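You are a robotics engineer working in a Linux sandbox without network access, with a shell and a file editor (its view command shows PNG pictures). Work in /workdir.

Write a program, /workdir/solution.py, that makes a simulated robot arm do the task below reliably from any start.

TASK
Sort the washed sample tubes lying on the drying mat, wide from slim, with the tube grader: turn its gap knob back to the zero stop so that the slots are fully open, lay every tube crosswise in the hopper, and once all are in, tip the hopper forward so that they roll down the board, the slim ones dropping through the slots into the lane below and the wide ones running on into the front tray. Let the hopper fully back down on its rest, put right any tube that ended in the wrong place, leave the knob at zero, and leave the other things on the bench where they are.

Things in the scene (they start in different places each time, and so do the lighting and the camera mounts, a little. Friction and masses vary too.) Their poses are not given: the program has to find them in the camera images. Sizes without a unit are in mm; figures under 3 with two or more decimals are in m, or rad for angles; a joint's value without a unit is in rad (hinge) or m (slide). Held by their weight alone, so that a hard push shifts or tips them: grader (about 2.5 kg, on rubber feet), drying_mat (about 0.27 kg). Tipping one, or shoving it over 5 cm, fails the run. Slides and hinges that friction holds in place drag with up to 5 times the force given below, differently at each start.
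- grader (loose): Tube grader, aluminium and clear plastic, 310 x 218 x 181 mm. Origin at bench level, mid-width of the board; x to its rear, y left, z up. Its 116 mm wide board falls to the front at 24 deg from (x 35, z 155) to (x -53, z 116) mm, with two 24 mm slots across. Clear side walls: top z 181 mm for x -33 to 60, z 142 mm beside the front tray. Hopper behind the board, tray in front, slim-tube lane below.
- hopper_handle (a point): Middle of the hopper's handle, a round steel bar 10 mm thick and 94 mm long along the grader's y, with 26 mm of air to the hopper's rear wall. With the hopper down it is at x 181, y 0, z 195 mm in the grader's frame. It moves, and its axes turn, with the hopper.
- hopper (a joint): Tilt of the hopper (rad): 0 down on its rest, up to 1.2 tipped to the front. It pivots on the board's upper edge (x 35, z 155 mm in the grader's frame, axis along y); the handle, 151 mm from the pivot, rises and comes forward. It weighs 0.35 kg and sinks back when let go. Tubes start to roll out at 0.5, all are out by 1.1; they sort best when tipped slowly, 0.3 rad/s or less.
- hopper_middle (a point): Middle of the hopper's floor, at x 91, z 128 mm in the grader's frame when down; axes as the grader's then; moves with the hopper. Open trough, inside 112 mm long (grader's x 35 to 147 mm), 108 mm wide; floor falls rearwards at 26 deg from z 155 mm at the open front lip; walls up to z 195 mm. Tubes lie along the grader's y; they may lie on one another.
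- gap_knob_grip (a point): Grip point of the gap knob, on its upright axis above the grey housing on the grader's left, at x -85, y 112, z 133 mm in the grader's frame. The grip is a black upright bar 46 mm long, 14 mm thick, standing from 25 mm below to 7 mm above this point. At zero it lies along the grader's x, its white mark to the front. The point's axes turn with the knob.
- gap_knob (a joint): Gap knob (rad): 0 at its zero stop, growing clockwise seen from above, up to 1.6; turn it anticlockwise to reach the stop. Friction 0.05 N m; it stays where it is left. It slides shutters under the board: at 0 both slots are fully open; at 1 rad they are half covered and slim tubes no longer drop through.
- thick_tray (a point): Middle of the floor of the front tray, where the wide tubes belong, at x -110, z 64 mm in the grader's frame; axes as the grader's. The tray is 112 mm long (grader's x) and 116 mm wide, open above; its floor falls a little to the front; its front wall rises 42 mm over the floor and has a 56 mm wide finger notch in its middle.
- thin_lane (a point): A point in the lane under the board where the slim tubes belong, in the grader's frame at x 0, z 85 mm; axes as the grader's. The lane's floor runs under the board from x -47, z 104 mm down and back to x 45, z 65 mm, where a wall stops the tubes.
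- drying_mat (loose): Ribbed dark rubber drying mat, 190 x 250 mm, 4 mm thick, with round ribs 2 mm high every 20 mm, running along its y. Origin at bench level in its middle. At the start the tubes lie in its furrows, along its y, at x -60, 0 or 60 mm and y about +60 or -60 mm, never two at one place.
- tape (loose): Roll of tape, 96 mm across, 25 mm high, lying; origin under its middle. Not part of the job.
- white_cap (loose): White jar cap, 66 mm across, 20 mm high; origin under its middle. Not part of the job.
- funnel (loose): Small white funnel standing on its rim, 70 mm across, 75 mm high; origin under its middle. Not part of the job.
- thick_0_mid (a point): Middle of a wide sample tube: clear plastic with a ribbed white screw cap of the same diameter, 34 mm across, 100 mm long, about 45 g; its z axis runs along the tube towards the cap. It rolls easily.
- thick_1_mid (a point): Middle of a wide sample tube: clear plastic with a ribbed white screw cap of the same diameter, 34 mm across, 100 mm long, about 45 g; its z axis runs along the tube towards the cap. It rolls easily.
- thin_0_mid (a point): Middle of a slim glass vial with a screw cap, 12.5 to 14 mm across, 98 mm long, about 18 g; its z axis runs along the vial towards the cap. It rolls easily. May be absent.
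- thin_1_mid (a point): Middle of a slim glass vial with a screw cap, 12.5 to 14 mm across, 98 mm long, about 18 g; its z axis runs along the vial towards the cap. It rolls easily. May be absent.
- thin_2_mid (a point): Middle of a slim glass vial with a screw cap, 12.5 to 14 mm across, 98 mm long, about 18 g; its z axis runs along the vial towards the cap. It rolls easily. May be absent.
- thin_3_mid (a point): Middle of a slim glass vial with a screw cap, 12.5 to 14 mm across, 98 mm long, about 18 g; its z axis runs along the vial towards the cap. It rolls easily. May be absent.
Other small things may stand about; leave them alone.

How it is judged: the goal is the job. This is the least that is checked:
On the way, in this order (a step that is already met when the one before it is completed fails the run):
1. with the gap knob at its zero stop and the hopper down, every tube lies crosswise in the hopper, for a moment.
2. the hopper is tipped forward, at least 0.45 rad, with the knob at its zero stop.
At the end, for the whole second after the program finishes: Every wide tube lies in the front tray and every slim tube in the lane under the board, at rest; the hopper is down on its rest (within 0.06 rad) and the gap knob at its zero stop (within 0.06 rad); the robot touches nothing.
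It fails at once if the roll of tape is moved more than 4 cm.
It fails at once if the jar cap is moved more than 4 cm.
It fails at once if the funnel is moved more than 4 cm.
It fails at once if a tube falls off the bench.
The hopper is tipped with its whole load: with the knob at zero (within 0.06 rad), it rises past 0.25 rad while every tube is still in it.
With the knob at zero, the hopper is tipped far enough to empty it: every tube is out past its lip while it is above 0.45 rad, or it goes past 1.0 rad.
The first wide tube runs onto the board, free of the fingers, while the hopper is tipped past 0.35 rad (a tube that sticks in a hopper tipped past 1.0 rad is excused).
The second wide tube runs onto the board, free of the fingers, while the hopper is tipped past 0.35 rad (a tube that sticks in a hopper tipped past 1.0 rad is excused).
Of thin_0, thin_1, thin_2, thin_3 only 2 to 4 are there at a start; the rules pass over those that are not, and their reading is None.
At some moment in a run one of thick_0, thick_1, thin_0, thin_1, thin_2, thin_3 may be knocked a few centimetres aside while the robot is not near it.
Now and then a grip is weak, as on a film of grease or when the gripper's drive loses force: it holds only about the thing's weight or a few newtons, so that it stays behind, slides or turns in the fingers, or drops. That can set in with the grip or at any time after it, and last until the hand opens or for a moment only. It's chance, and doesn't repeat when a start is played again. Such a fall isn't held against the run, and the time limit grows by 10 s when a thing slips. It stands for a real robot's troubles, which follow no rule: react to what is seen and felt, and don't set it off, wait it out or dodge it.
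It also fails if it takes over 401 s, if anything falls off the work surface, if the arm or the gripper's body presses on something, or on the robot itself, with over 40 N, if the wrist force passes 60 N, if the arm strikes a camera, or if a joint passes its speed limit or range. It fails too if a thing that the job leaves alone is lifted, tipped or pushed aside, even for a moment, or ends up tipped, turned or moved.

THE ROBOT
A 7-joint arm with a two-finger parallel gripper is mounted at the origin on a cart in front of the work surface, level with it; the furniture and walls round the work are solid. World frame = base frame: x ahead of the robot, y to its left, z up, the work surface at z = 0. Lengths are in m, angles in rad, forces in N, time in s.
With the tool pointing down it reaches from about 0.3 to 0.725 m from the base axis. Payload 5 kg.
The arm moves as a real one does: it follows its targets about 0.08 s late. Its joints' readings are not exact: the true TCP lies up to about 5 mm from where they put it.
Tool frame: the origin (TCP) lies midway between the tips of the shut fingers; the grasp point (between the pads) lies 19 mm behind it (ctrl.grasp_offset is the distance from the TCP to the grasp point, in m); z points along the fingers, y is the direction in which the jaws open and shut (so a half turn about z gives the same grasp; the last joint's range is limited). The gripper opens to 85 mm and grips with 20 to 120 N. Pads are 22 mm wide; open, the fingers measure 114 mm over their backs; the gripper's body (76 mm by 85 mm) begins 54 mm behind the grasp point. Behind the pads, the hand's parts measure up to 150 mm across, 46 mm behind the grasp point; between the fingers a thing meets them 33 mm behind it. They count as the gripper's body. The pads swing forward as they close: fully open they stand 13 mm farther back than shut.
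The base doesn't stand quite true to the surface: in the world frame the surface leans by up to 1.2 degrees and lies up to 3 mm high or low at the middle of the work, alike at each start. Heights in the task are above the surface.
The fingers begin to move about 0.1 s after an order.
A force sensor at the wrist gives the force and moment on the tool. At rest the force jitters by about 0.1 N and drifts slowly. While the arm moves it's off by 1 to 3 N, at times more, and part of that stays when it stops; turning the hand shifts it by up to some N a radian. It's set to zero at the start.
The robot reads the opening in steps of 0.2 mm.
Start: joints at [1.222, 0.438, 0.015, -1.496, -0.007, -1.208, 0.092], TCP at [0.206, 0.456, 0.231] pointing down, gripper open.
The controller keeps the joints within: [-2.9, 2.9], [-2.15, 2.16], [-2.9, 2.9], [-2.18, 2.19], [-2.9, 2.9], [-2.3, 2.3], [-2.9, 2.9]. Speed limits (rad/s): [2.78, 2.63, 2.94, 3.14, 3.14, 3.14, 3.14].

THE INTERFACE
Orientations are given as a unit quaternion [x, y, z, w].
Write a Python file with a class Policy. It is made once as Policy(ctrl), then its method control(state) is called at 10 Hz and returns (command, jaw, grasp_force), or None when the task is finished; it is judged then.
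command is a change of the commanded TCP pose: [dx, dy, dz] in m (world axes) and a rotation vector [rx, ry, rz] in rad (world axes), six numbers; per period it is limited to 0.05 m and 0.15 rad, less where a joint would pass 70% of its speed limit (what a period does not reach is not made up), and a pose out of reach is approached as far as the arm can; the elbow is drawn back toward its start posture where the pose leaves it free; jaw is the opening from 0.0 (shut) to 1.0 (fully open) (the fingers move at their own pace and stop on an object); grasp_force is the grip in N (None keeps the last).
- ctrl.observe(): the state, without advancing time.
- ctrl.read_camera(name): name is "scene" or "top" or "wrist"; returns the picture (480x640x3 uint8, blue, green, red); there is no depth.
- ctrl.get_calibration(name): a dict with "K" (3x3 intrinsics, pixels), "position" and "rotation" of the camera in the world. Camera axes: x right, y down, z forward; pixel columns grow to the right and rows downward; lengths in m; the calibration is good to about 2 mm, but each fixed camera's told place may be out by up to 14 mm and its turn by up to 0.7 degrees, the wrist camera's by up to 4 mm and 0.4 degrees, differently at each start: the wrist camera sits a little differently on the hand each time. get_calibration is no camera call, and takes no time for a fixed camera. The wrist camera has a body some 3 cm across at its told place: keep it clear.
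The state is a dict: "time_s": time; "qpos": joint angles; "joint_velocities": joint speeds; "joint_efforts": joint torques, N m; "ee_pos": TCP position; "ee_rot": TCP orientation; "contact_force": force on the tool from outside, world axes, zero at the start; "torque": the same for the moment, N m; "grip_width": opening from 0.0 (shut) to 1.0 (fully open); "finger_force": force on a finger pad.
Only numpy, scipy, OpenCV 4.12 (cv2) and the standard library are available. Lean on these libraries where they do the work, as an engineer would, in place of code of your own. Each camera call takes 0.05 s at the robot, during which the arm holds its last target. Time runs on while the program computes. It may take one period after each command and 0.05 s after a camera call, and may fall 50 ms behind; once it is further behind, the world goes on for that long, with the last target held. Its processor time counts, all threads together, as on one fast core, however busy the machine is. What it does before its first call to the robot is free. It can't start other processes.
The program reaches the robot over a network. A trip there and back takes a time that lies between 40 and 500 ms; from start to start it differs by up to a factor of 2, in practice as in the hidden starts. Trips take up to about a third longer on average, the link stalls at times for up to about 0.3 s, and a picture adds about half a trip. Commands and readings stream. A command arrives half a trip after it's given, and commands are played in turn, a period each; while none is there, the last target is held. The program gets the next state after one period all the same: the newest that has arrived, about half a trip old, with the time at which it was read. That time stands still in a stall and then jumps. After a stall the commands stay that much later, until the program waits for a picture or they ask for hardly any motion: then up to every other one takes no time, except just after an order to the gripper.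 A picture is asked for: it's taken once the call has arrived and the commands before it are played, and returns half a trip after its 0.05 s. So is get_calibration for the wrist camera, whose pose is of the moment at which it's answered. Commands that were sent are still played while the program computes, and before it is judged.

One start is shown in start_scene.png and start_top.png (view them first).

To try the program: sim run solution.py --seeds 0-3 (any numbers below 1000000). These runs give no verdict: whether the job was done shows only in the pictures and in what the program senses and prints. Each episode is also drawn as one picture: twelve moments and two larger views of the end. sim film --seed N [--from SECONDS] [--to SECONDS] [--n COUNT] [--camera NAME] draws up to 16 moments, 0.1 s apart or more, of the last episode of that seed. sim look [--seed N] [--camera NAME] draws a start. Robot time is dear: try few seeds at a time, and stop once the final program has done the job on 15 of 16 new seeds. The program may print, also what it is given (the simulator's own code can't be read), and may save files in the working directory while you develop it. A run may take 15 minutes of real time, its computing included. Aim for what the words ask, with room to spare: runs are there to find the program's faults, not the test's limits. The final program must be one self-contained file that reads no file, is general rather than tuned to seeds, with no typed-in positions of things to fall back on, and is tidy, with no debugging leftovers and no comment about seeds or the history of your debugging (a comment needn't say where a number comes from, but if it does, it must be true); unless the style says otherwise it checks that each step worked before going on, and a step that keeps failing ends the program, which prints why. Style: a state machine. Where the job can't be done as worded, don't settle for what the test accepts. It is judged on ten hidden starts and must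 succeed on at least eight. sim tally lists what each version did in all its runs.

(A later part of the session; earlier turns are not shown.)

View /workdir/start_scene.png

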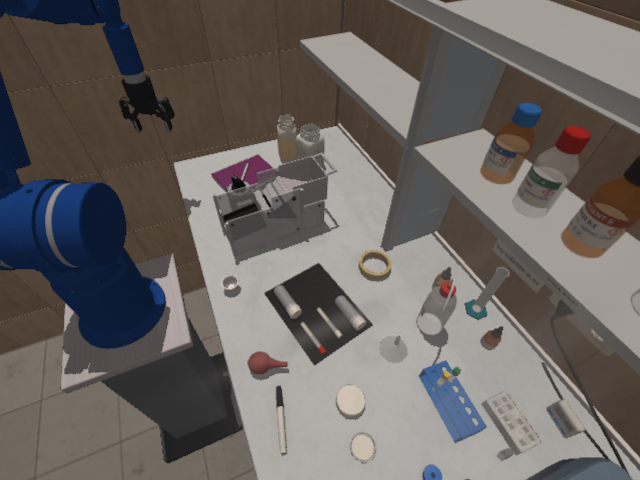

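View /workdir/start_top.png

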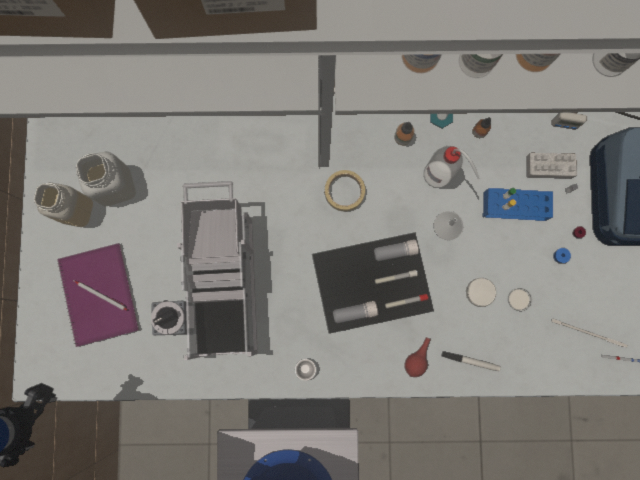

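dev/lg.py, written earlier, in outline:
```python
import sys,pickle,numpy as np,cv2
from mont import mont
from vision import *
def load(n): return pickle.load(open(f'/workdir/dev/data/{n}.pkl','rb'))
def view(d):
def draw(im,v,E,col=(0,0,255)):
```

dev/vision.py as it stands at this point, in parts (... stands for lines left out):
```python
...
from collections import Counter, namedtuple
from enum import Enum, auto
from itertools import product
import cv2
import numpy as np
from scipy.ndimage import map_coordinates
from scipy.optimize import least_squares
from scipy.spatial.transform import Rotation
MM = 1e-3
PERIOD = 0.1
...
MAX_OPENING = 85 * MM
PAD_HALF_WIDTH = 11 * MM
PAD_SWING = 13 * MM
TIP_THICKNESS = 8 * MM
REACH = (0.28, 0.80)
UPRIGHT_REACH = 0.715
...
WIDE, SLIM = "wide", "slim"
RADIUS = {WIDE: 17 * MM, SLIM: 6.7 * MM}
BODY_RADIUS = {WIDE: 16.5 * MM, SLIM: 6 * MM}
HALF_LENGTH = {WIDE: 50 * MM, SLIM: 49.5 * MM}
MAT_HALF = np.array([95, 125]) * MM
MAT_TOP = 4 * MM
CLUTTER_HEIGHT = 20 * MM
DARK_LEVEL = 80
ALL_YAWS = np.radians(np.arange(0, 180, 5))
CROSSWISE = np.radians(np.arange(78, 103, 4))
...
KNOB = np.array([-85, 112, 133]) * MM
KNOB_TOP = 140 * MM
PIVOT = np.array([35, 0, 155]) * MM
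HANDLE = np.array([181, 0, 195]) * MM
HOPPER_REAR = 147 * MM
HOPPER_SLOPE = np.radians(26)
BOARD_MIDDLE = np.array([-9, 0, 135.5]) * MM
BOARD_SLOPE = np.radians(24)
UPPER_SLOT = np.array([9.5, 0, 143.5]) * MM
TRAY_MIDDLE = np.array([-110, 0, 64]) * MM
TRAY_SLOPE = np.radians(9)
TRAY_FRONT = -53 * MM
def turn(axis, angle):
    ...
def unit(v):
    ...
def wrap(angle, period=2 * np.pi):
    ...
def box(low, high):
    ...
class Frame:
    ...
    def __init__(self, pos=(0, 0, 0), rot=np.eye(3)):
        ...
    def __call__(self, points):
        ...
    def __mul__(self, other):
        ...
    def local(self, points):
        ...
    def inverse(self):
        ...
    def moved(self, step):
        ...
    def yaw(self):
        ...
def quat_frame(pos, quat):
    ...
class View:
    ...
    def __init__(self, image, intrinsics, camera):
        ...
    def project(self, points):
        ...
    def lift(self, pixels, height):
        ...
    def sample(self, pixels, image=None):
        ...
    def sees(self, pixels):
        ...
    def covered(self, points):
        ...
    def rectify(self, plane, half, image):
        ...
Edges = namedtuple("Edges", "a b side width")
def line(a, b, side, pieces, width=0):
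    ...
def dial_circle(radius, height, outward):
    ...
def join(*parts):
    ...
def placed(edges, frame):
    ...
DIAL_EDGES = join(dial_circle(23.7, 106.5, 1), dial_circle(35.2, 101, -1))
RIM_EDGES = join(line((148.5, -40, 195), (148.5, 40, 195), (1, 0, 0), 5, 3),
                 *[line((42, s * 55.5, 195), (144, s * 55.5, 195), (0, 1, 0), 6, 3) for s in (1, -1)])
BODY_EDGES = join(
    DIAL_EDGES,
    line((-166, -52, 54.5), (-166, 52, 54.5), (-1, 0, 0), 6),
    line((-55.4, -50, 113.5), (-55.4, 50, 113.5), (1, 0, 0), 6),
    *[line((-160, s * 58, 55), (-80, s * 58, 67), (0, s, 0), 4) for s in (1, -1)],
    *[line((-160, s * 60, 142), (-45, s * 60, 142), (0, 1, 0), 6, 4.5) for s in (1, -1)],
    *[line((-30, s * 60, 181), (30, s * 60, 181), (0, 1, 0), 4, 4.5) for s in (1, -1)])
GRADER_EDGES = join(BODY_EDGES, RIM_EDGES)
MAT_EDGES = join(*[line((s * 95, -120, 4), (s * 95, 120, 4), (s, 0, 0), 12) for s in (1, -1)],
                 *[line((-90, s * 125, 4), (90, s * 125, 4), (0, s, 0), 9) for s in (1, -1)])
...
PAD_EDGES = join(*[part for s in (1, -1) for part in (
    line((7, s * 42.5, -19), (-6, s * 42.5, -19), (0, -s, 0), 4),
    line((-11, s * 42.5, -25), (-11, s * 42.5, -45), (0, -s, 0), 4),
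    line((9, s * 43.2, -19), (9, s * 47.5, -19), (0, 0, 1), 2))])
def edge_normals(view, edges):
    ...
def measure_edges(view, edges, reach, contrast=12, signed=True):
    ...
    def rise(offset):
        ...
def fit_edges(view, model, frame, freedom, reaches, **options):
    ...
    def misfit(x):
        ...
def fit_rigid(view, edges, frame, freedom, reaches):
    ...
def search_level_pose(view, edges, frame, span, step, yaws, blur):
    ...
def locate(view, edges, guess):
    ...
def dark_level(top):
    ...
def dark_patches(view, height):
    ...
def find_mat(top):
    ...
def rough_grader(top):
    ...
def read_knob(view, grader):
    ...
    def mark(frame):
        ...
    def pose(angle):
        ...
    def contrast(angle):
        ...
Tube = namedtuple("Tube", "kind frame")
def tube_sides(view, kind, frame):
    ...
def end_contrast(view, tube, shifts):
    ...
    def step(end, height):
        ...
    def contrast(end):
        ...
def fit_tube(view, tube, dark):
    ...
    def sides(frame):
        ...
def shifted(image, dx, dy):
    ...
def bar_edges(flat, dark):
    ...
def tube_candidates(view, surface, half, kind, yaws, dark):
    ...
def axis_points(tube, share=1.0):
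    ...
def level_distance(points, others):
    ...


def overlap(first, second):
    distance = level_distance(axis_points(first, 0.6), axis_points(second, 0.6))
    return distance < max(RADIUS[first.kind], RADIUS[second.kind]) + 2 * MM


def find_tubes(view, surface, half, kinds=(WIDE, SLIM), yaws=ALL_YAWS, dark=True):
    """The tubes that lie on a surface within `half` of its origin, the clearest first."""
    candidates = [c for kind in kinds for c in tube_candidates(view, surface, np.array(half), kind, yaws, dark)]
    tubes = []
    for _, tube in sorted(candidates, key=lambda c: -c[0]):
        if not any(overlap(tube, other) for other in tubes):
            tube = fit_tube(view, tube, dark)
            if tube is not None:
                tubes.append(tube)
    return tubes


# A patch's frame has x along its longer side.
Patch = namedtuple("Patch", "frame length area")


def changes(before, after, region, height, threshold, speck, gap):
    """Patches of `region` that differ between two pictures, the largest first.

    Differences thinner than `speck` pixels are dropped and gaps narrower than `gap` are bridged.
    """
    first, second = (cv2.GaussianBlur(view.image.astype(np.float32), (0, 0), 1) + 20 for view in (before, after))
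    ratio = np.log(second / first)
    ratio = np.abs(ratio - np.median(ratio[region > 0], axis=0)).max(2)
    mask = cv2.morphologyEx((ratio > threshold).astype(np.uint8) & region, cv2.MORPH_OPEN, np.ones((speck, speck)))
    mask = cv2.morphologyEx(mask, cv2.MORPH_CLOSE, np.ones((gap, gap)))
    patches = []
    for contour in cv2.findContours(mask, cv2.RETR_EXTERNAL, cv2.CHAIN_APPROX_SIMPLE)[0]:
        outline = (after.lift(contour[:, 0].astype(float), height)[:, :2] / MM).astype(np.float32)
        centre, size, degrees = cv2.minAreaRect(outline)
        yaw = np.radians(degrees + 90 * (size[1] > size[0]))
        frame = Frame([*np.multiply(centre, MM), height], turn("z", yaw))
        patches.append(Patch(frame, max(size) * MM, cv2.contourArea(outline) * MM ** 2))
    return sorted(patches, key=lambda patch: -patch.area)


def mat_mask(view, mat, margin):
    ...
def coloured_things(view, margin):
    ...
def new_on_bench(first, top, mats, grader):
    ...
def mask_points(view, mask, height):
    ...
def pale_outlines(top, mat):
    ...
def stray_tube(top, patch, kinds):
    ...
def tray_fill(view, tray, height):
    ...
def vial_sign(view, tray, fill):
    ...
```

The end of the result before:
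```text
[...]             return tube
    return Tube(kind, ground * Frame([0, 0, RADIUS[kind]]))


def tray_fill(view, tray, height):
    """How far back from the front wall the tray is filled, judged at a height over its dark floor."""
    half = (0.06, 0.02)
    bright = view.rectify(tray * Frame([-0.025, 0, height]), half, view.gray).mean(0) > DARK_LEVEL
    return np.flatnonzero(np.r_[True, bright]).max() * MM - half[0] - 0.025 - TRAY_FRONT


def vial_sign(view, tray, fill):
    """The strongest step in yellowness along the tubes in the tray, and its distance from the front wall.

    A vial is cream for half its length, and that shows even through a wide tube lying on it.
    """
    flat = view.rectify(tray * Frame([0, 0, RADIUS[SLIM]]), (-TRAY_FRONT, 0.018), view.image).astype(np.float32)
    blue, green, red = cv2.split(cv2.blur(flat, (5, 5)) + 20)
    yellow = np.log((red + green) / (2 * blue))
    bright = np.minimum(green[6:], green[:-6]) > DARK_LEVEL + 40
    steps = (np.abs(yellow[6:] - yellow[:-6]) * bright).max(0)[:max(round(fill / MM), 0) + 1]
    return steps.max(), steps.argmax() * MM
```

```bash
cd /workdir/dev; python3 lg.py 40239fb4 l; python3 lg.py 4a896121 l; python3 lg.py 4a896121 t 139 178 5; cd ..; sim film --seed 52 --from 142 --to 177.9 --n 16 --camera scene
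```

```text
[(0, 0, 'SURVEY'), (1, 6, 'FIND_GRADER'), (2, 11, 'CHECK_KNOB'), (3, 23, 'CHECK_KNOB'), (4, 28, 'VIEW_EMPTY'), (5, 31, 'CHOOSE_TUBE'), (6, 34, 'AIM'), (7, 39, 'TAKE_TUBE'), (8, 44, 'LOAD_TUBE'), (9, 51, 'CHECK_LOAD'), (10, 54, 'CHOOSE_TUBE'), (11, 57, 'AIM'), (12, 61, 'CHOOSE_TUBE'), (13, 64, 'AIM'), (14, 68, 'CHOOSE_TUBE'), (15, 71, 'AIM'), (16, 75, 'CHOOSE_TUBE'), (17, 78, 'AIM'), (18, 82, 'CHOOSE_TUBE'), (19, 85, 'AIM'), (20, 89, 'CHOOSE_TUBE'), (21, 92, 'AIM'), (22, 96, 'CHOOSE_TUBE')]
[(0, 0, 'SURVEY'), (1, 7, 'FIND_GRADER'), (2, 12, 'CHECK_KNOB'), (3, 25, 'CHECK_KNOB'), (4, 30, 'VIEW_EMPTY'), (5, 33, 'CHOOSE_TUBE'), (6, 36, 'AIM'), (7, 42, 'TAKE_TUBE'), (8, 47, 'LOAD_TUBE'), (9, 55, 'CHECK_LOAD'), (10, 58, 'CHOOSE_TUBE'), (11, 61, 'AIM'), (12, 67, 'TAKE_TUBE'), (13, 72, 'LOAD_TUBE'), (14, 79, 'CHECK_LOAD'), (15, 83, 'CHOOSE_TUBE'), (16, 86, 'AIM'), (17, 91, 'TAKE_TUBE'), (18, 96, 'LOAD_TUBE'), (19, 103, 'CHECK_LOAD'), (20, 106, 'CHOOSE_TUBE'), (21, 110, 'AIM'), (22, 116, 'TAKE_TUBE'), (23, 121, 'LOAD_TUBE'), (24, 128, 'CHECK_LOAD'), (25, 131, 'CHOOSE_TUBE'), (26, 137, 'SEARCH_BENCH'), (27, 145, 'AIM'), (28, 162, 'CHOOSE_TUBE')]
139.0 [268.2 390.2 303.2] err [-87.7 100.    0.2] yaw 1.15 lean 0.00 F [ 0.5 -0.9  0.5] T [-0.6 -0.4 -0. ] w [85.1  0. ]
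139.5 [331.  316.5 303.9] err [-107.   116.5   -0.8] yaw 1.15 lean 0.00 F [-0.5  0.  -1.1] T [-0.2  0.  -0. ] w [85.1  0. ]
140.0 [412.8 229.5 307.5] err [-73.8  82.9   1.9] yaw 1.15 lean 0.00 F [-1.4  1.   0.2] T [-0.2 -0.1 -0. ] w [85.1  0. ]
140.8 [486.5 148.  306.4] err [-9.7 30.2  5.2] yaw 1.21 lean 0.01 F [-0.  -0.   0.5] T [ 0.1  0.1 -0.1] w [85.1  0. ]
141.2 [492.  133.2 306.5] err [-40.6 128.3  23.3] yaw 1.45 lean 0.05 F [0.7 1.8 1. ] T [ 0.6 -0.1  0.1] w [85.1  0. ]
141.8 [532.7   4.2 286.2] err [-37.7 116.8  21.8] yaw 1.70 lean 0.09 F [ 2.1  1.2 -0.1] T [ 0.5  0.4 -0. ] w [85.1  0. ]
142.3 [ 564.  -105.2  265.5] err [-44.3 124.8  19.9] yaw 1.95 lean 0.14 F [0.2 0.1 0.1] T [ 0.7  0.7 -0. ] w [85.1  0. ]
142.8 [ 604.6 -229.9  245.6] err [-49.5  66.8  58.8] yaw 2.10 lean 0.16 F [-0.9  0.1 -0.3] T [0.5 1.1 0. ] w [85.1  0. ]
143.2 [ 638.3 -293.5  210.7] err [-58.5   4.  108. ] yaw 2.10 lean 0.16 F [ 0.8 -0.8  0.8] T [ 0.2  1.4 -0. ] w [85.1  0. ]
143.8 [ 689.6 -300.8  103.8] err [-9.4 -3.4  5.5] yaw 2.10 lean 0.16 F [-0.5 -0.2 -1.6] T [ 0.7  1.4 -0. ] w [85.1  0. ]
145.1 [ 699.2 -297.    98.4] err [0.2 0.4 0.2] yaw 2.09 lean 0.16 F [ 0.3 -0.7 -0.2] T [0.4 1.4 0.1] w [85.1  0. ]
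145.6 [ 699.  -297.1   98.4] err [ 6.3 -8.5  1.7] yaw 1.80 lean 0.14 F [-0.  -1.  -0.2] T [0.5 1.6 0.1] w [79.4  0. ]
146.1 [ 696.2 -290.1   98.7] err [ 14.2 -16.1   4.5] yaw 1.31 lean 0.12 F [-0.6 -0.6  0.6] T [0.9 1.2 0.1] w [3.3 0. ]
146.6 [ 688.4 -278.7   96.8] err [ 17.2 -19.3   5.1] yaw 0.82 lean 0.09 F [ 0.4 -0.3  0.4] T [0.9 0.7 0.2] w [0. 0.]
147.1 [ 677.3 -262.6   92.9] err [ 16.8 -18.    3.8] yaw 0.33 lean 0.06 F [-1.2 -1.   1.5] T [1.  0.1 0. ] w [0. 0.]
147.6 [ 667.  -246.4   90.7] err [ 17.1 -16.5   4.2] yaw -0.16 lean 0.03 F [ 0.9 -0.4  0.8] T [ 0.7 -0.4 -0. ] w [0. 0.]
148.1 [ 655.8 -228.7   81.5] err [ 16.6 -13.4  -2.5] yaw -0.65 lean -0.00 F [-1.4 -0.4  0.1] T [ 0.4  0.1 -0.1] w [0. 0.]
148.6 [ 643.9 -219.8   80.1] err [ 10.7 -13.4  19. ] yaw -0.94 lean -0.02 F [ 0.2 -1.2 -0.8] T [-0.2 -0.4  0.1] w [0. 0.]
149.1 [ 635.2 -207.9   66.7] err [ 1.8 -1.7 19.2] yaw -0.95 lean -0.02 F [ 0.6  0.2 -0.2] T [ 0.2  0.1 -0. ] w [0. 0.]
149.5 [ 635.  -204.1   49.1] err [1.6 2.2 1.6] yaw -0.95 lean -0.02 F [ 1.1 -0.5 -0.1] T [-0.1  0.1 -0. ] w [0. 0.]
150.1 [ 633.3 -205.9   47.1] err [-0.1  0.4 -0.3] yaw -0.95 lean -0.02 F [0.4 0.  0.3] T [-0.  -0.1 -0. ] w [0. 0.]
150.6 [ 633.5 -205.9   47.8] err [0.  0.3 4.2] yaw -0.95 lean -0.02 F [ 0.2 -0.1 -0.7] T [-0.1 -0.   0. ] w [0. 0.]
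151.1 [ 633.8 -206.1   47. ] err [ 0.2  0.1 12.9] yaw -0.95 lean -0.02 F [-0.1  0.4 -0.3] T [-0.  -0.   0.1] w [0. 0.]
151.6 [ 635.5 -206.5   41.2] err [ 1.7 -0.3 16.8] yaw -0.95 lean -0.02 F [ 0.2 -0.6  0.3] T [-0.2 -0.1 -0.1] w [0. 0.]
152.1 [ 634.  -205.9   28.1] err [0.1 0.2 5.6] yaw -0.95 lean -0.02 F [ 0.4 -0.8 -0.2] T [-0.2 -0.  -0.2] w [0. 0.]
152.6 [ 633.5 -205.7   21.8] err [-0.7  0.9 -0.6] yaw -0.95 lean -0.02 F [ 0.3  0.1 -0.4] T [-0.1  0.1 -0.1] w [0. 0.]
153.1 [ 632.6 -205.4   19.8] err [-8.3 10.5 -2.8] yaw -0.95 lean -0.02 F [ 0.3  0.1 -0.2] T [-0.1  0.   0. ] w [0. 0.]
153.6 [ 639.8 -213.6   25.3] err [-8.1 12.1  2.7] yaw -0.95 lean -0.03 F [ 0.5 -0.3 -0.2] T [ 0.1  0.3 -0.1] w [0.  0.1]
154.1 [ 647.3 -223.3   23.2] err [-3.5  6.4  0.5] yaw -0.95 lean -0.04 F [-0.2  0.1  0.1] T [ 0.2  0.5 -0.1] w [0.  0.1]
154.6 [ 651.4 -229.6   23.1] err [0.6 0.  0.4] yaw -0.95 lean -0.04 F [0.1 0.1 0.2] T [0.2 0.5 0.1] w [0.  0.1]
155.1 [ 651.9 -229.7   22.9] err [ 3.4 -3.3 -2.1] yaw -0.95 lean -0.04 F [0.3 0.4 0.2] T [0.4 0.5 0. ] w [0.  0.1]
155.6 [ 645.8 -227.1   21.5] err [ -2.6  -0.7 -38.5] yaw -0.95 lean -0.04 F [-0.4 -1.3  0.7] T [ 0.1  0.  -0. ] w [0. 0.]
156.1 [ 649.  -226.3   55.4] err [  4.7   0.1 -44.2] yaw -0.95 lean -0.04 F [1.5 0.7 1.3] T [-0.1  0.2 -0.1] w [0. 0.]
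156.6 [ 645.8 -224.2   78. ] err [  11.6    2.2 -117.4] yaw -0.95 lean -0.04 F [ 0.2  0.5 -0.4] T [ 0.2  0.  -0. ] w [0. 0.]
157.0 [ 639.1 -226.9  156.3] err [  9.1  -0.5 -78.7] yaw -0.95 lean -0.04 F [ 0.3 -0.4  1.1] T [-0.   0.4  0.1] w [0. 0.]
157.6 [ 631.3 -225.3  234.7] err [11.4 -3.2 -0.6] yaw -0.75 lean -0.03 F [-0.   0.4  0.3] T [0.  0.1 0.2] w [0. 0.]
158.1 [ 626.5 -224.8  236.3] err [ 31.2 -13.3   0.3] yaw -0.27 lean -0.02 F [ 1.3 -0.9 -1.3] T [ 0.  -0.  -0.1] w [41.7  0. ]
158.6 [ 602.  -214.7  237.6] err [ 31.5 -13.9   0.9] yaw 0.22 lean -0.02 F [ 0.2  0.2 -1. ] T [-0.2  0.  -0.1] w [85.1  0. ]
159.1 [ 580.2 -205.3  238.2] err [ 34.5 -15.2   0.8] yaw 0.70 lean -0.01 F [ 0.7  0.7 -0.9] T [-0.2 -0.1 -0.1] w [85.1  0. ]
159.6 [ 553.  -193.6  239.1] err [ 32.  -14.1   1. ] yaw 1.18 lean -0.00 F [0.1 0.3 0.4] T [-0.1 -0.1  0.2] w [85.1  0. ]
160.1 [ 527.4 -183.1  239.9] err [16.5 -8.   1.6] yaw 1.38 lean 0.00 F [ 0.4 -0.1 -0.6] T [-0.1 -0.3 -0.1] w [85.1  0. ]
160.6 [ 512.2 -176.1  241.4] err [ 1.3 -0.9  3. ] yaw 1.38 lean 0.00 F [0.1 0.2 0.4] T [ 0.  -0.1  0.1] w [85.1  0. ]
161.1 [ 510.2 -174.4  240.6] err [-0.7  0.8  2.2] yaw 1.38 lean 0.00 F [ 0.5 -0.  -0.1] T [-0.1 -0.2 -0. ] w [85.1  0. ]
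162.9 [ 511.  -175.1  238.8] err [  0.3  -2.  -11.6] yaw 1.38 lean 0.00 F [-0.   0.  -0.2] T [-0.1 -0.3  0. ] w [85.1  0. ]
163.4 [ 510.6 -171.1  251. ] err [  5.6 -75.6 -35.4] yaw 1.32 lean 0.00 F [ 0.2 -1.2 -0.4] T [-0.2  0.  -0.1] w [85.1  0. ]
163.8 [ 510.2 -103.8  289.7] err [  14.1 -129.3   -6.4] yaw 1.23 lean 0.00 F [ 1.  -0.8 -0.4] T [-0.6 -0.1 -0.1] w [85.1  0. ]
164.4 [500.   18.9 299.1] err [  21.6 -124.    -5.2] yaw 1.16 lean 0.00 F [ 1.2 -0.1  0.4] T [ 0.  -0.1  0. ] w [85.1  0. ]
164.8 [481.6 133.8 306.1] err [  76.9 -102.7    2.1] yaw 1.15 lean 0.00 F [-0.  -0.6  0.5] T [-0.1 -0.   0.1] w [85.1  0. ]
165.3 [412.9 226.2 307.7] err [  90.2 -100.3    5.4] yaw 1.15 lean 0.00 F [ 0.9 -0.5  1. ] T [ 0.2 -0.2  0. ] w [85.1  0. ]
165.9 [326.2 321.6 306.2] err [ 84.9 -94.4   6.2] yaw 1.15 lean 0.00 F [ 1.5 -1.5  0.9] T [ 0.1 -0.2  0. ] w [85.1  0. ]
166.4 [244.  413.1 305.8] err [ 38.4 -42.3  61.1] yaw 1.15 lean 0.00 F [-0.5 -0.3  3.8] T [0.2 0.1 0.1] w [85.1  0. ]
picture: /workdir/pics/part_35_52.png
```

View /workdir/pics/part_35_52.png

```bash
cd /workdir/dev; python3 lg.py 4a896121 v 0 26 27 28; cp ../m1.png ../m2.png; python3 lg.py 40239fb4 v 10 11
```

View /workdir/m2.png

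View /workdir/m1.png

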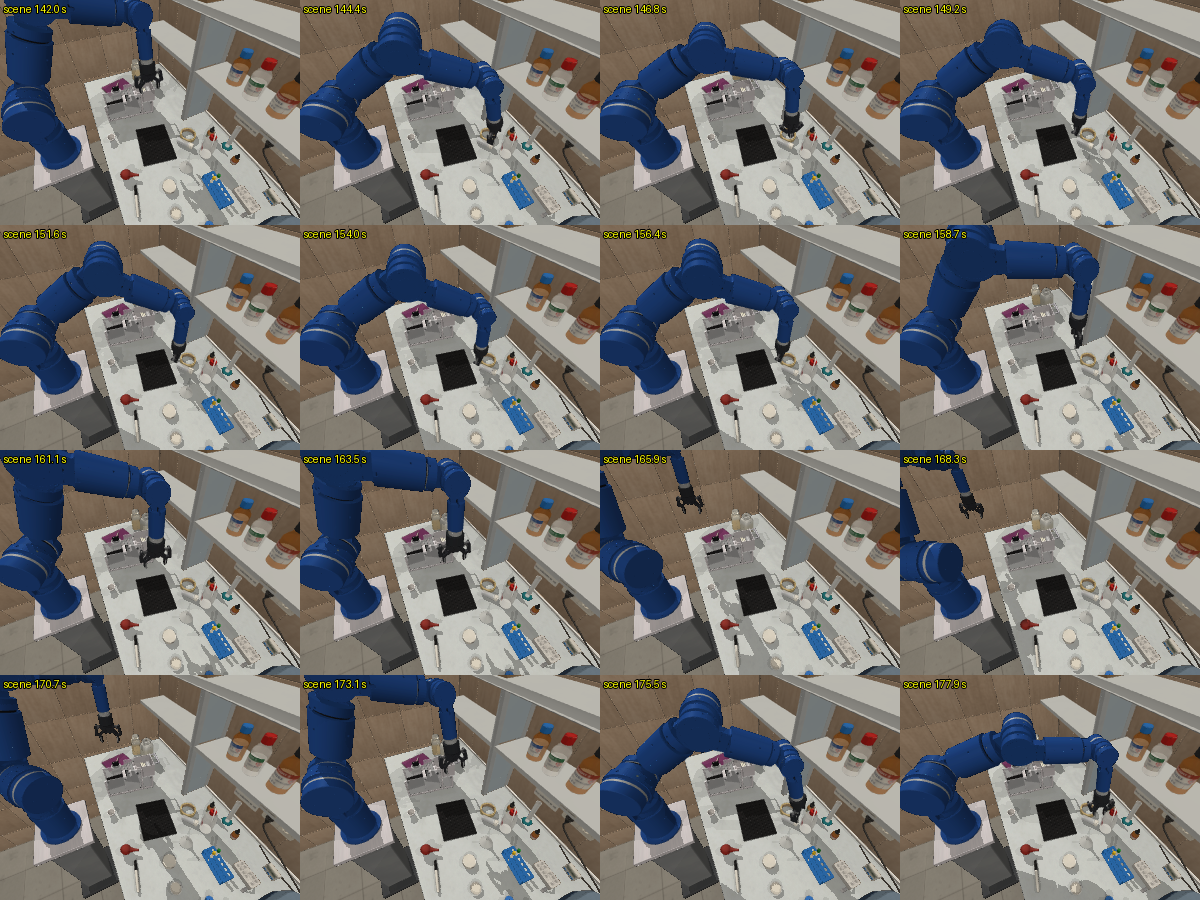

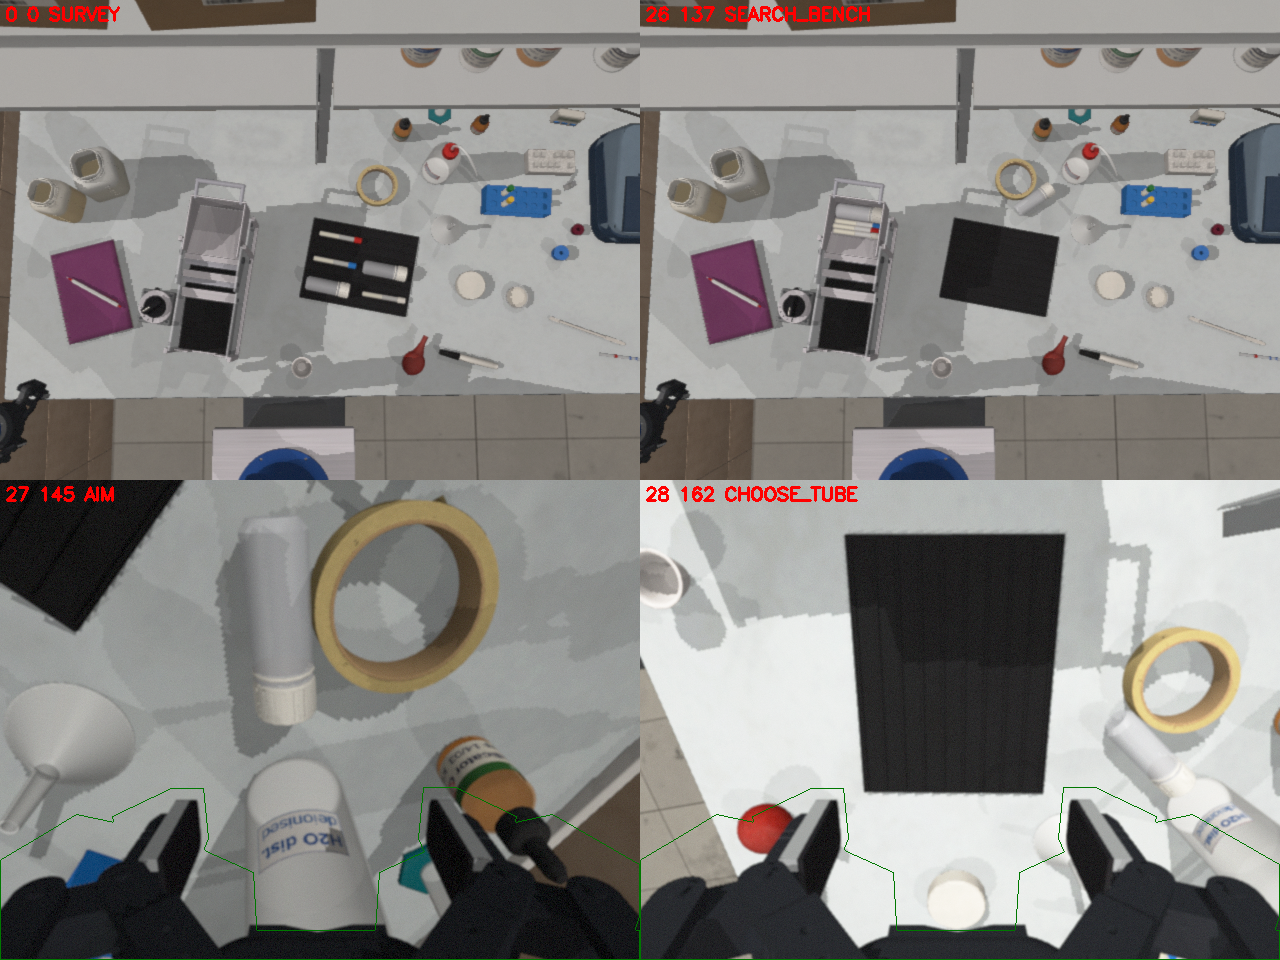

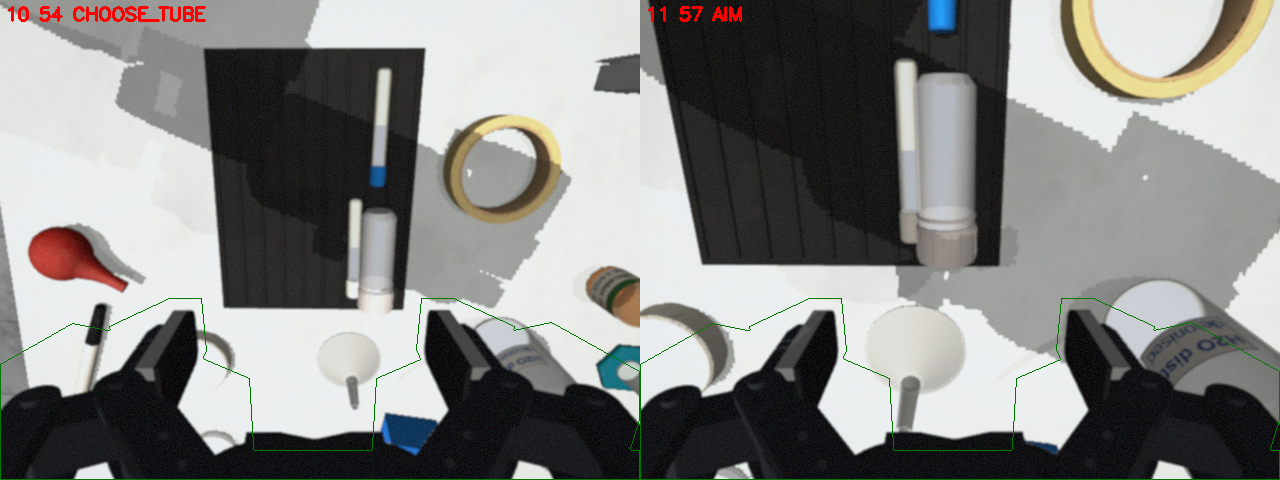

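```bash
cd /workdir; sim film --seed 52 --from 173.5 --to 177.9 --n 12 --camera top; sim film --seed 52 --from 173.5 --to 177.9 --n 12 --camera wrist; cd dev; cat > t51.py <<'E'
from lg import *
L=load('40239fb4')
for i in (10,11):
    d=L['views'][i];v=view(d);mat=Frame(*L['views'][11]['mat']);s=mat*Frame([0,0,MAT_TOP])
    for k in (WIDE,SLIM):
        for sc,t in sorted(tube_candidates(v,s,MAT_HALF,k,ALL_YAWS,True),key=lambda c:-c[0])[:6]: print(i,k,round(sc,2),show(mat.inverse()*t.frame))
    for t in find_tubes(v,s,MAT_HALF): print('  ->',t.kind,show(mat.inverse()*t.frame))
print(view(L['views'][11]).gray[130,250:345].astype(int))
print(view(L['views'][11]).gray[185,250:345].astype(int))
E
python3 t51.py
```

```text
picture: /workdir/pics/part_36_52.png
picture: /workdir/pics/part_37_52.png
10 wide 0.47 [  64.   -60.    21.  1570.8    0.     0. ]
10 wide 0.41 [  54.8  -58.2   21.  1309.     0.     0. ]
10 slim 1.0 [  60.    58.    10.7 1570.8    0.     0. ]
10 slim 0.91 [  39.   -57.    10.7 1570.8    0.     0. ]
10 slim 0.88 [  59.4   59.1   10.7 1483.5    0.     0. ]
10 slim 0.77 [  60.3   56.5   10.7 1658.1    0.     0. ]
10 slim 0.61 [  38.5  -53.6   10.7 1483.5    0.     0. ]
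10 slim 0.58 [  39.1  -56.8   10.7 1658.1    0.     0. ]
  -> slim [  59.7   56.8   10.7 1560.6    0.     0. ]
  -> slim [  39.9  -54.5   10.7 1572.3    0.     0. ]
  -> wide [  63.6  -63.7   21.  1572.7    0.     0. ]
11 wide 0.44 [  54.9  -61.    21.  1483.5    0.     0. ]
11 slim 0.58 [  38.   -56.    10.7 1570.8    0.     0. ]
  -> slim [  39.8  -55.    10.7 1578.8    0.     0. ]
[ 24  29  25  22  20  34  57  85 118 142 173 198 210 215 220 221 219 222 220 221 221 219 216 208 192 174 168 165 154 148 149 152 154 160 162 169 170 175 172 172 176 180 181 185 187 189 192 193 194
 195 196 193 197 193 194 191 194 194 191 194 191 190 191 189 185 182 175 176 172 168 167 164 160 159 157 153 148 143 138 131 125 124 115 108  91  76  52  32  31  30  32  23  28  29  34]
[ 21  24  25  24  25  21  22  26  36  69  96 123 143 160 169 177 184 188 189 190 187 190 186 190 190 183 173 171 172 171 160 154 155 158 165 166 168 174 176 181 175 184 183 185 187 187 192 193 194
 192 194 193 194 195 195 196 190 189 191 188 185 186 182 182 177 180 175 168 170 162 165 158 154 152 147 146 141 137 132 121 117 111 103  93  75  56  35  33  28  25  30  25  30  28  29]
```

View /workdir/pics/part_36_52.png

View /workdir/pics/part_37_52.png

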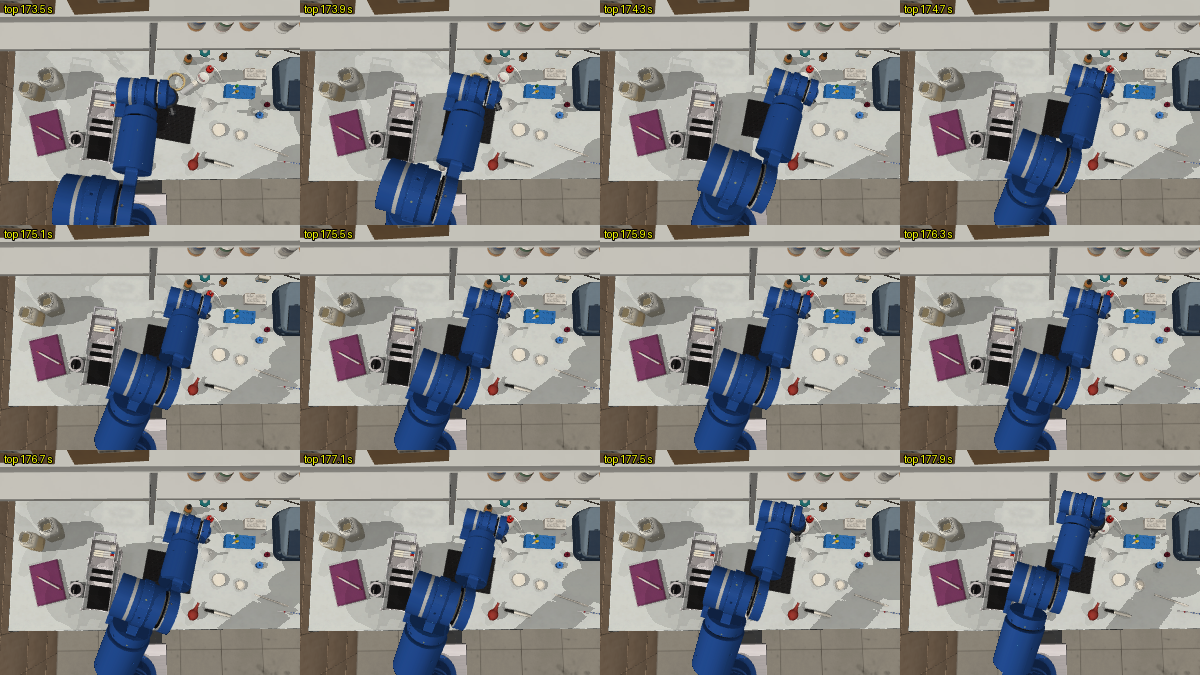

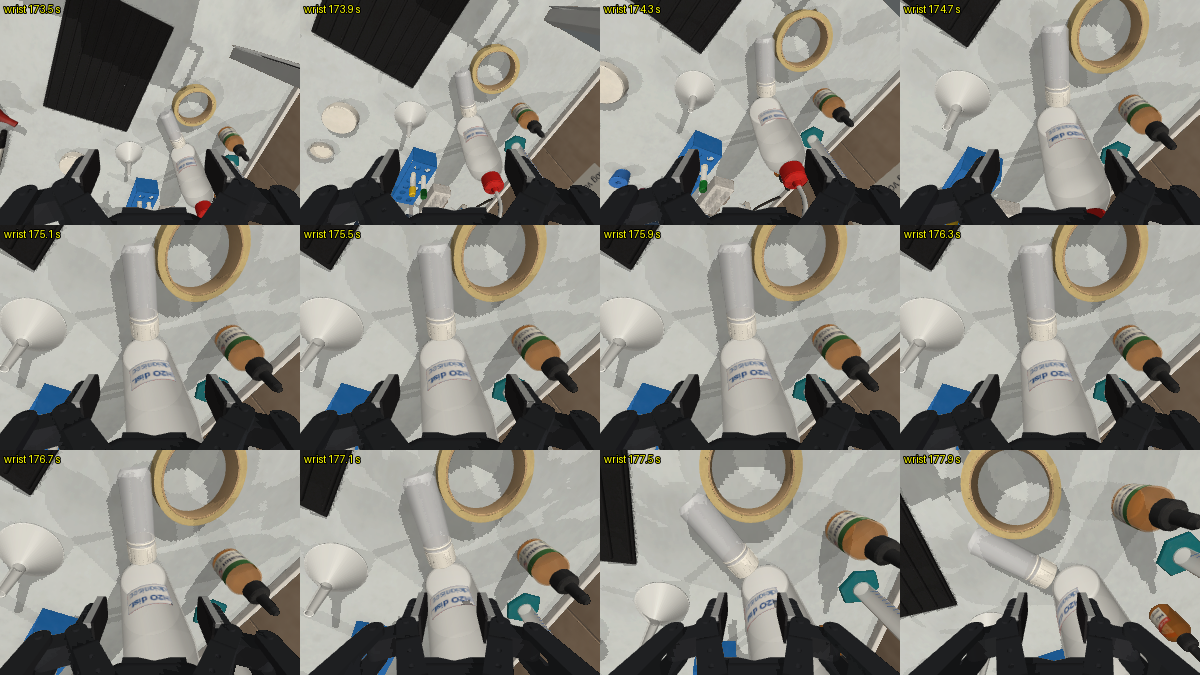

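```bash
cd /workdir/dev; ls -t data | head -30 | tr '\n' ' '; cat > t52.py <<'E'
from lg import *
import glob,os
fs=sorted(glob.glob('data/*.pkl'),key=os.path.getmtime)[::-1]
ims=[];seen=[]
for f in fs:
    L=pickle.load(open(f,'rb'));d=L['views'][0];top=view(d)
    key=tuple(np.round(d['cam'][0],4))
    if key in seen: continue
    seen.append(key)
    mat=find_mat(top);pts=pale_outlines(top,mat)
    pl=Frame([0.62,-0.22,0.02],turn('z',-np.pi/2)@np.diag([1,-1,-1]))
    im=top.rectify(pl,(0.25,0.22),top.image)
    for x,y,_ in pl.local(pts): cv2.circle(im,(int(x*1000+250),int(y*1000+220)),1,(0,0,255),-1)
    ims.append(im);print(f,top.camera.pos,mat.pos,mat.yaw)
    if len(ims)==9:break
mont(ims,'/workdir/m1.png',3)
E
python3 t52.py
```

View /workdir/m1.png

```text
4a896121.pkl 40239fb4.pkl a46.pkl 0460e4dc.pkl a25.pkl tr2.pkl a24.pkl c21.pkl 550dbb34.pkl b5048e25.pkl 9dce2497.pkl d3036446.pkl a23.pkl tr1.pkl b21.pkl fdb5c995.pkl nk2.pkl a22.pkl a20.pkl a21.pkl b4070161.pkl 06bcd82b.pkl nk1.pkl a8.pkl e240d337.pkl a4.pkl a2.pkl 73b912c0.pkl 62e2c069.pkl bench6.pkl data/4a896121.pkl [ 0.3 -0.1  1.5] [ 0.5 -0.2  0. ] -0.19416205335335715
data/40239fb4.pkl [ 0.3 -0.1  1.4] [ 0.5 -0.2  0. ] 0.08605277422348842
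data/a46.pkl [ 0.3 -0.1  1.4] [ 0.5 -0.2  0. ] 0.11087171136538139
data/a25.pkl [ 0.3 -0.1  1.4] [ 0.5 -0.2  0. ] 0.12251322549318715
data/tr2.pkl [ 0.4 -0.1  1.5] [ 0.5 -0.2  0. ] 0.1295161242165373
data/a24.pkl [ 0.4 -0.1  1.4] [ 0.5 -0.2  0. ] -0.16208773063280996
data/c21.pkl [ 0.4 -0.1  1.5] [ 0.5 -0.2  0. ] -0.15965364930734813
data/a23.pkl [ 0.3 -0.1  1.5] [ 0.5 -0.2  0. ] -0.1262151918026543
data/nk2.pkl [ 0.4 -0.1  1.4] [ 0.5 -0.2  0. ] -0.03803988573711745
```

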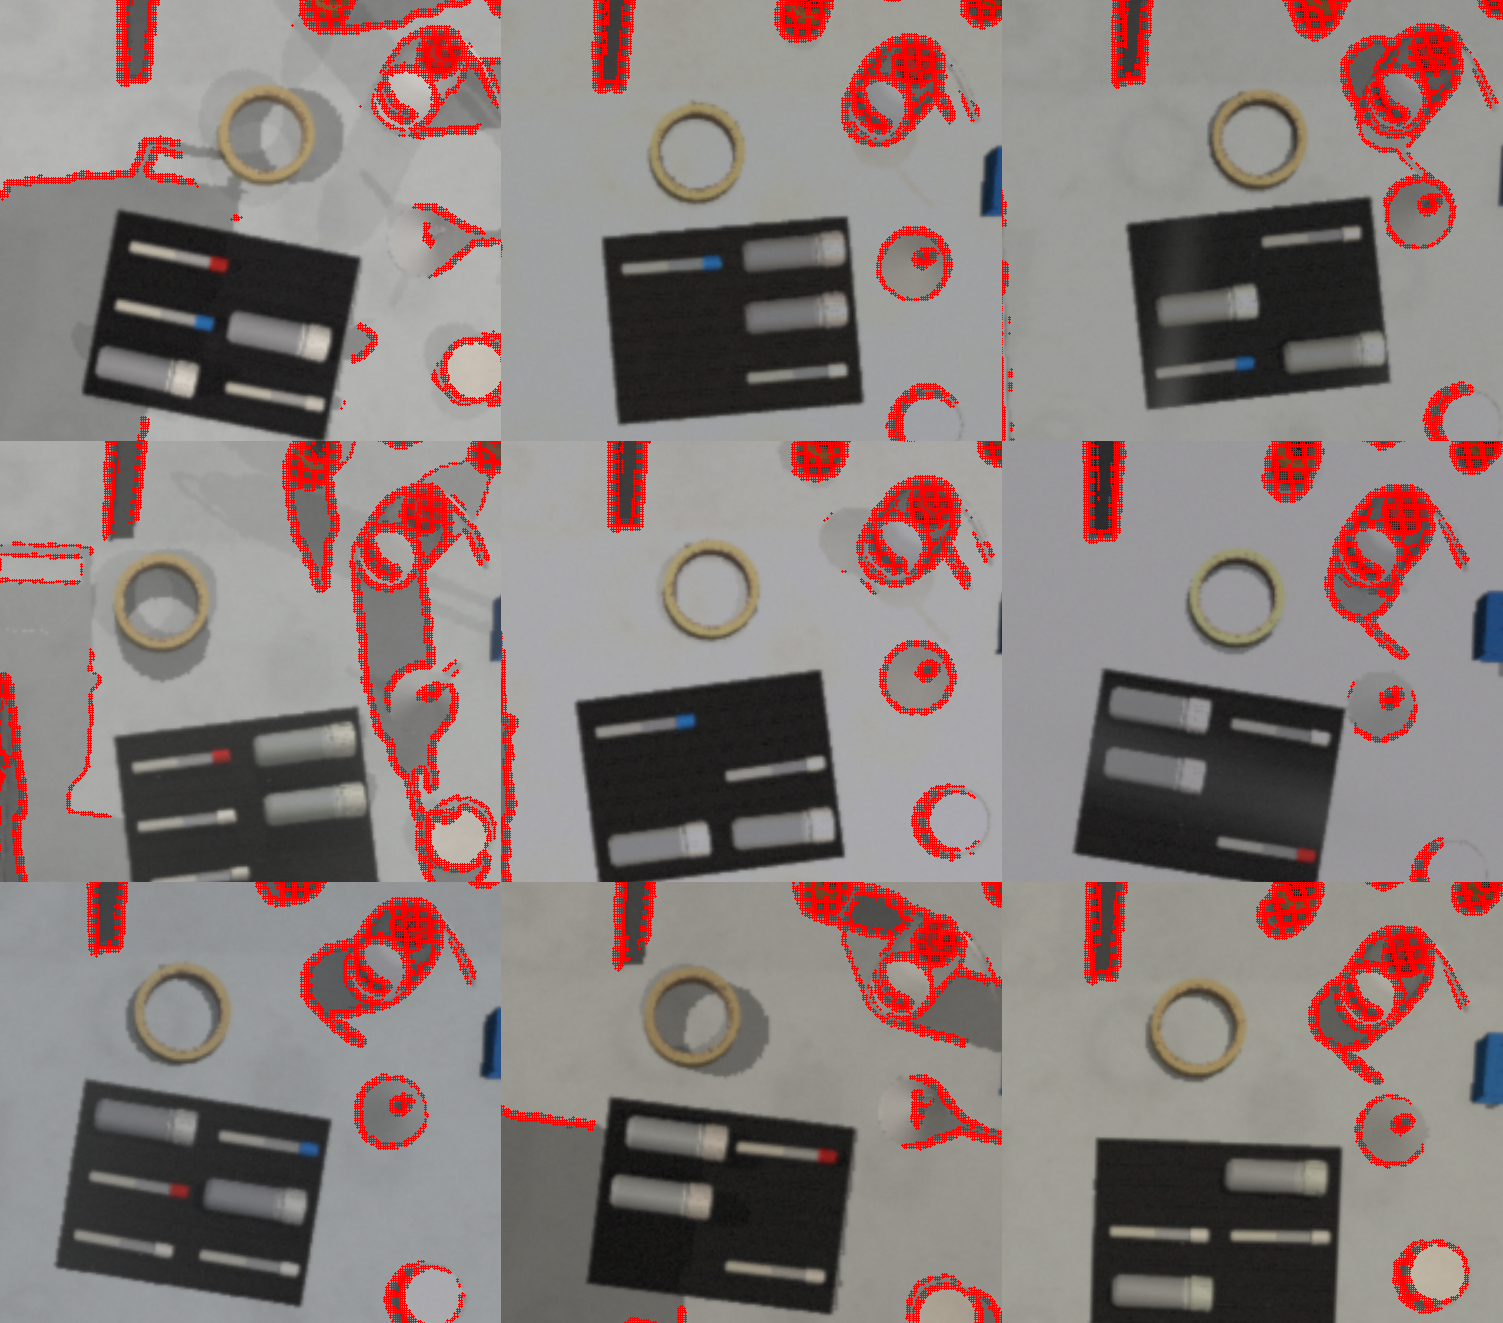

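```bash
cd /workdir/dev; python3 - <<'E'
v=open('vision.py').read()
old=v[v.index('def find_tubes('):v.index('# A patch\'s frame')]
new='''def find_tubes(view, surface, half, kinds=(WIDE, SLIM), yaws=ALL_YAWS, dark=True):
    """The tubes that lie on a surface within `half` of its origin, the clearest first."""
    candidates = [c for kind in kinds for c in tube_candidates(view, surface, np.array(half), kind, yaws, dark)]
    tubes = []
    for _, tube in sorted(candidates, key=lambda c: -c[0]):
        if not any(overlap(tube, other) for other in tubes):
            tube = fit_tube(view, tube, dark)
            if tube is not None:
                tubes.append(tube)
    return tubes


def silhouette(view, tube):
    ring = [turn("x", angle) @ [0, BODY_RADIUS[tube.kind], 0] for angle in np.arange(16) * np.pi / 8]
    return view.covered(tube.frame([p + [end * HALF_LENGTH[tube.kind], 0, 0] for p in ring for end in (1, -1)]))


def tubes_on_mat(view, mat):
    """The tubes on the mat. Two that touch show no gap, so those found are blacked out to bring out the rest."""
    surface = mat * Frame([0, 0, MAT_TOP])
    tubes = find_tubes(view, surface, MAT_HALF)
    rest = View(view.image.copy(), view.K, view.camera)
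    rest.usable = view.usable
    for tube in tubes:
        rest.gray[silhouette(view, tube) > 0] = DARK_LEVEL / 3
    bright = rest.rectify(surface, MAT_HALF - 3 * MM, rest.gray * rest.usable) > 1.3 * DARK_LEVEL
    if tubes and cv2.morphologyEx(bright.astype(np.uint8), cv2.MORPH_OPEN, np.ones((7, 7))).sum() > 400:
        tubes += apart(find_tubes(rest, surface, MAT_HALF), tubes)
    return tubes


'''
v=v.replace(old,new.replace("View(view.image.copy(),","View(view.image,"))
v=v.replace('''def find_tubes(view, surface, half, kinds''','''def apart(tubes, others):
    """Those of the tubes that overlap none of the others."""
    return [tube for tube in tubes if not any(overlap(tube, other) for other in others)]


def find_tubes(view, surface, half, kinds''')
v=v.replace("        if not any(overlap(tube, other) for other in tubes):\n            tube = fit_tube","        if apart([tube], tubes):\n            tube = fit_tube")
open('vision.py','w').write(v)
E
cat > t53.py <<'E'
from lg import *
import glob,os,time,vision
from multiprocessing import Pool
def job(f):
    out=[];n=0;sec=0
    try: L=pickle.load(open(f,'rb'))
    except Exception: return f,0,0,[]
    for i,d in enumerate(L['views']):
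        if d['state'] in('CHOOSE_TUBE','AIM') and d.get('mat') is not None:
            v=view(d);mat=Frame(*d['mat'])
            if d['state']=='CHOOSE_TUBE':
                mat,sh=locate(v,MAT_EDGES,mat)
                if sh<.5: continue
            elif abs(mat.local(Frame(*d['tool']).pos)[0])>.095: continue
            calls=[];o=vision.find_tubes
            def spy(*a,**k):
                r=o(*a,**k);calls.append(list(r));return r
            vision.find_tubes=spy;t=vision.tubes_on_mat(v,mat);vision.find_tubes=o
            n+=1;sec+=len(calls)>1
            if len(t)!=len(calls[0]): out.append((i,d['state'],[(x.kind,show(mat.inverse()*x.frame)[[0,1,3]].round(1).tolist()) for x in t],len(calls[0])))
    return f,n,sec,out
fs=sorted(glob.glob('data/*.pkl'),key=os.path.getmtime)[::-1][:32]
for f,n,sec,out in Pool(4).map(job,fs):
    print(f,n,sec)
    for o in out[:4]: print('    ',o)
E
nproc; time python3 t53.py
```

```text
4
data/4a896121.pkl 10 0
data/40239fb4.pkl 15 6
     (11, 'AIM', [('slim', [39.8, -55.0, 1578.8]), ('wide', [63.3, -63.7, 1575.8])], 1)
     (13, 'AIM', [('slim', [39.3, -56.3, 1579.2]), ('wide', [62.5, -65.0, 1578.5])], 1)
     (15, 'AIM', [('slim', [39.9, -55.5, 1578.6]), ('wide', [63.3, -64.2, 1578.9])], 1)
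     (17, 'AIM', [('slim', [39.3, -56.0, 1576.2]), ('wide', [62.5, -64.5, 1576.3])], 1)
data/a46.pkl 2 1
data/0460e4dc.pkl 2 1
data/a25.pkl 11 2
data/tr2.pkl 10 1
data/a24.pkl 11 1
data/c21.pkl 16 2
data/550dbb34.pkl 16 2
data/b5048e25.pkl 10 1
data/9dce2497.pkl 11 1
data/d3036446.pkl 11 2
data/a23.pkl 9 1
data/tr1.pkl 7 1
data/b21.pkl 12 2
data/fdb5c995.pkl 9 1
data/nk2.pkl 9 1
     (4, 'AIM', [('slim', [1.9, 55.5, 1559.3]), ('wide', [-58.8, 51.5, 1566.9]), ('slim', [2.9, -66.5, 1588.7]), ('wide', [-25.3, 55.0, 1572.7])], 3)
data/a22.pkl 13 1
data/a20.pkl 13 2
data/a21.pkl 11 1
data/b4070161.pkl 13 2
data/06bcd82b.pkl 9 1
     (4, 'AIM', [('slim', [1.9, 55.5, 1559.3]), ('wide', [-58.8, 51.5, 1566.9]), ('slim', [2.9, -66.5, 1588.7]), ('wide', [-25.3, 55.0, 1572.7])], 3)
data/nk1.pkl 9 1
     (4, 'AIM', [('slim', [2.0, 55.5, 1559.3]), ('wide', [-58.7, 52.0, 1567.5]), ('slim', [2.9, -66.5, 1587.0]), ('wide', [-24.0, 58.0, 1556.4])], 3)
data/a8.pkl 13 1
data/e240d337.pkl 13 1
data/a4.pkl 11 1
data/a2.pkl 13 0
data/73b912c0.pkl 13 0
data/62e2c069.pkl 11 1
data/bench6.pkl 3 0
data/bench5.pkl 4 0
data/9b27d397.pkl 4 0

real	0m55.908s
user	3m6.199s
sys	0m18.716s
```

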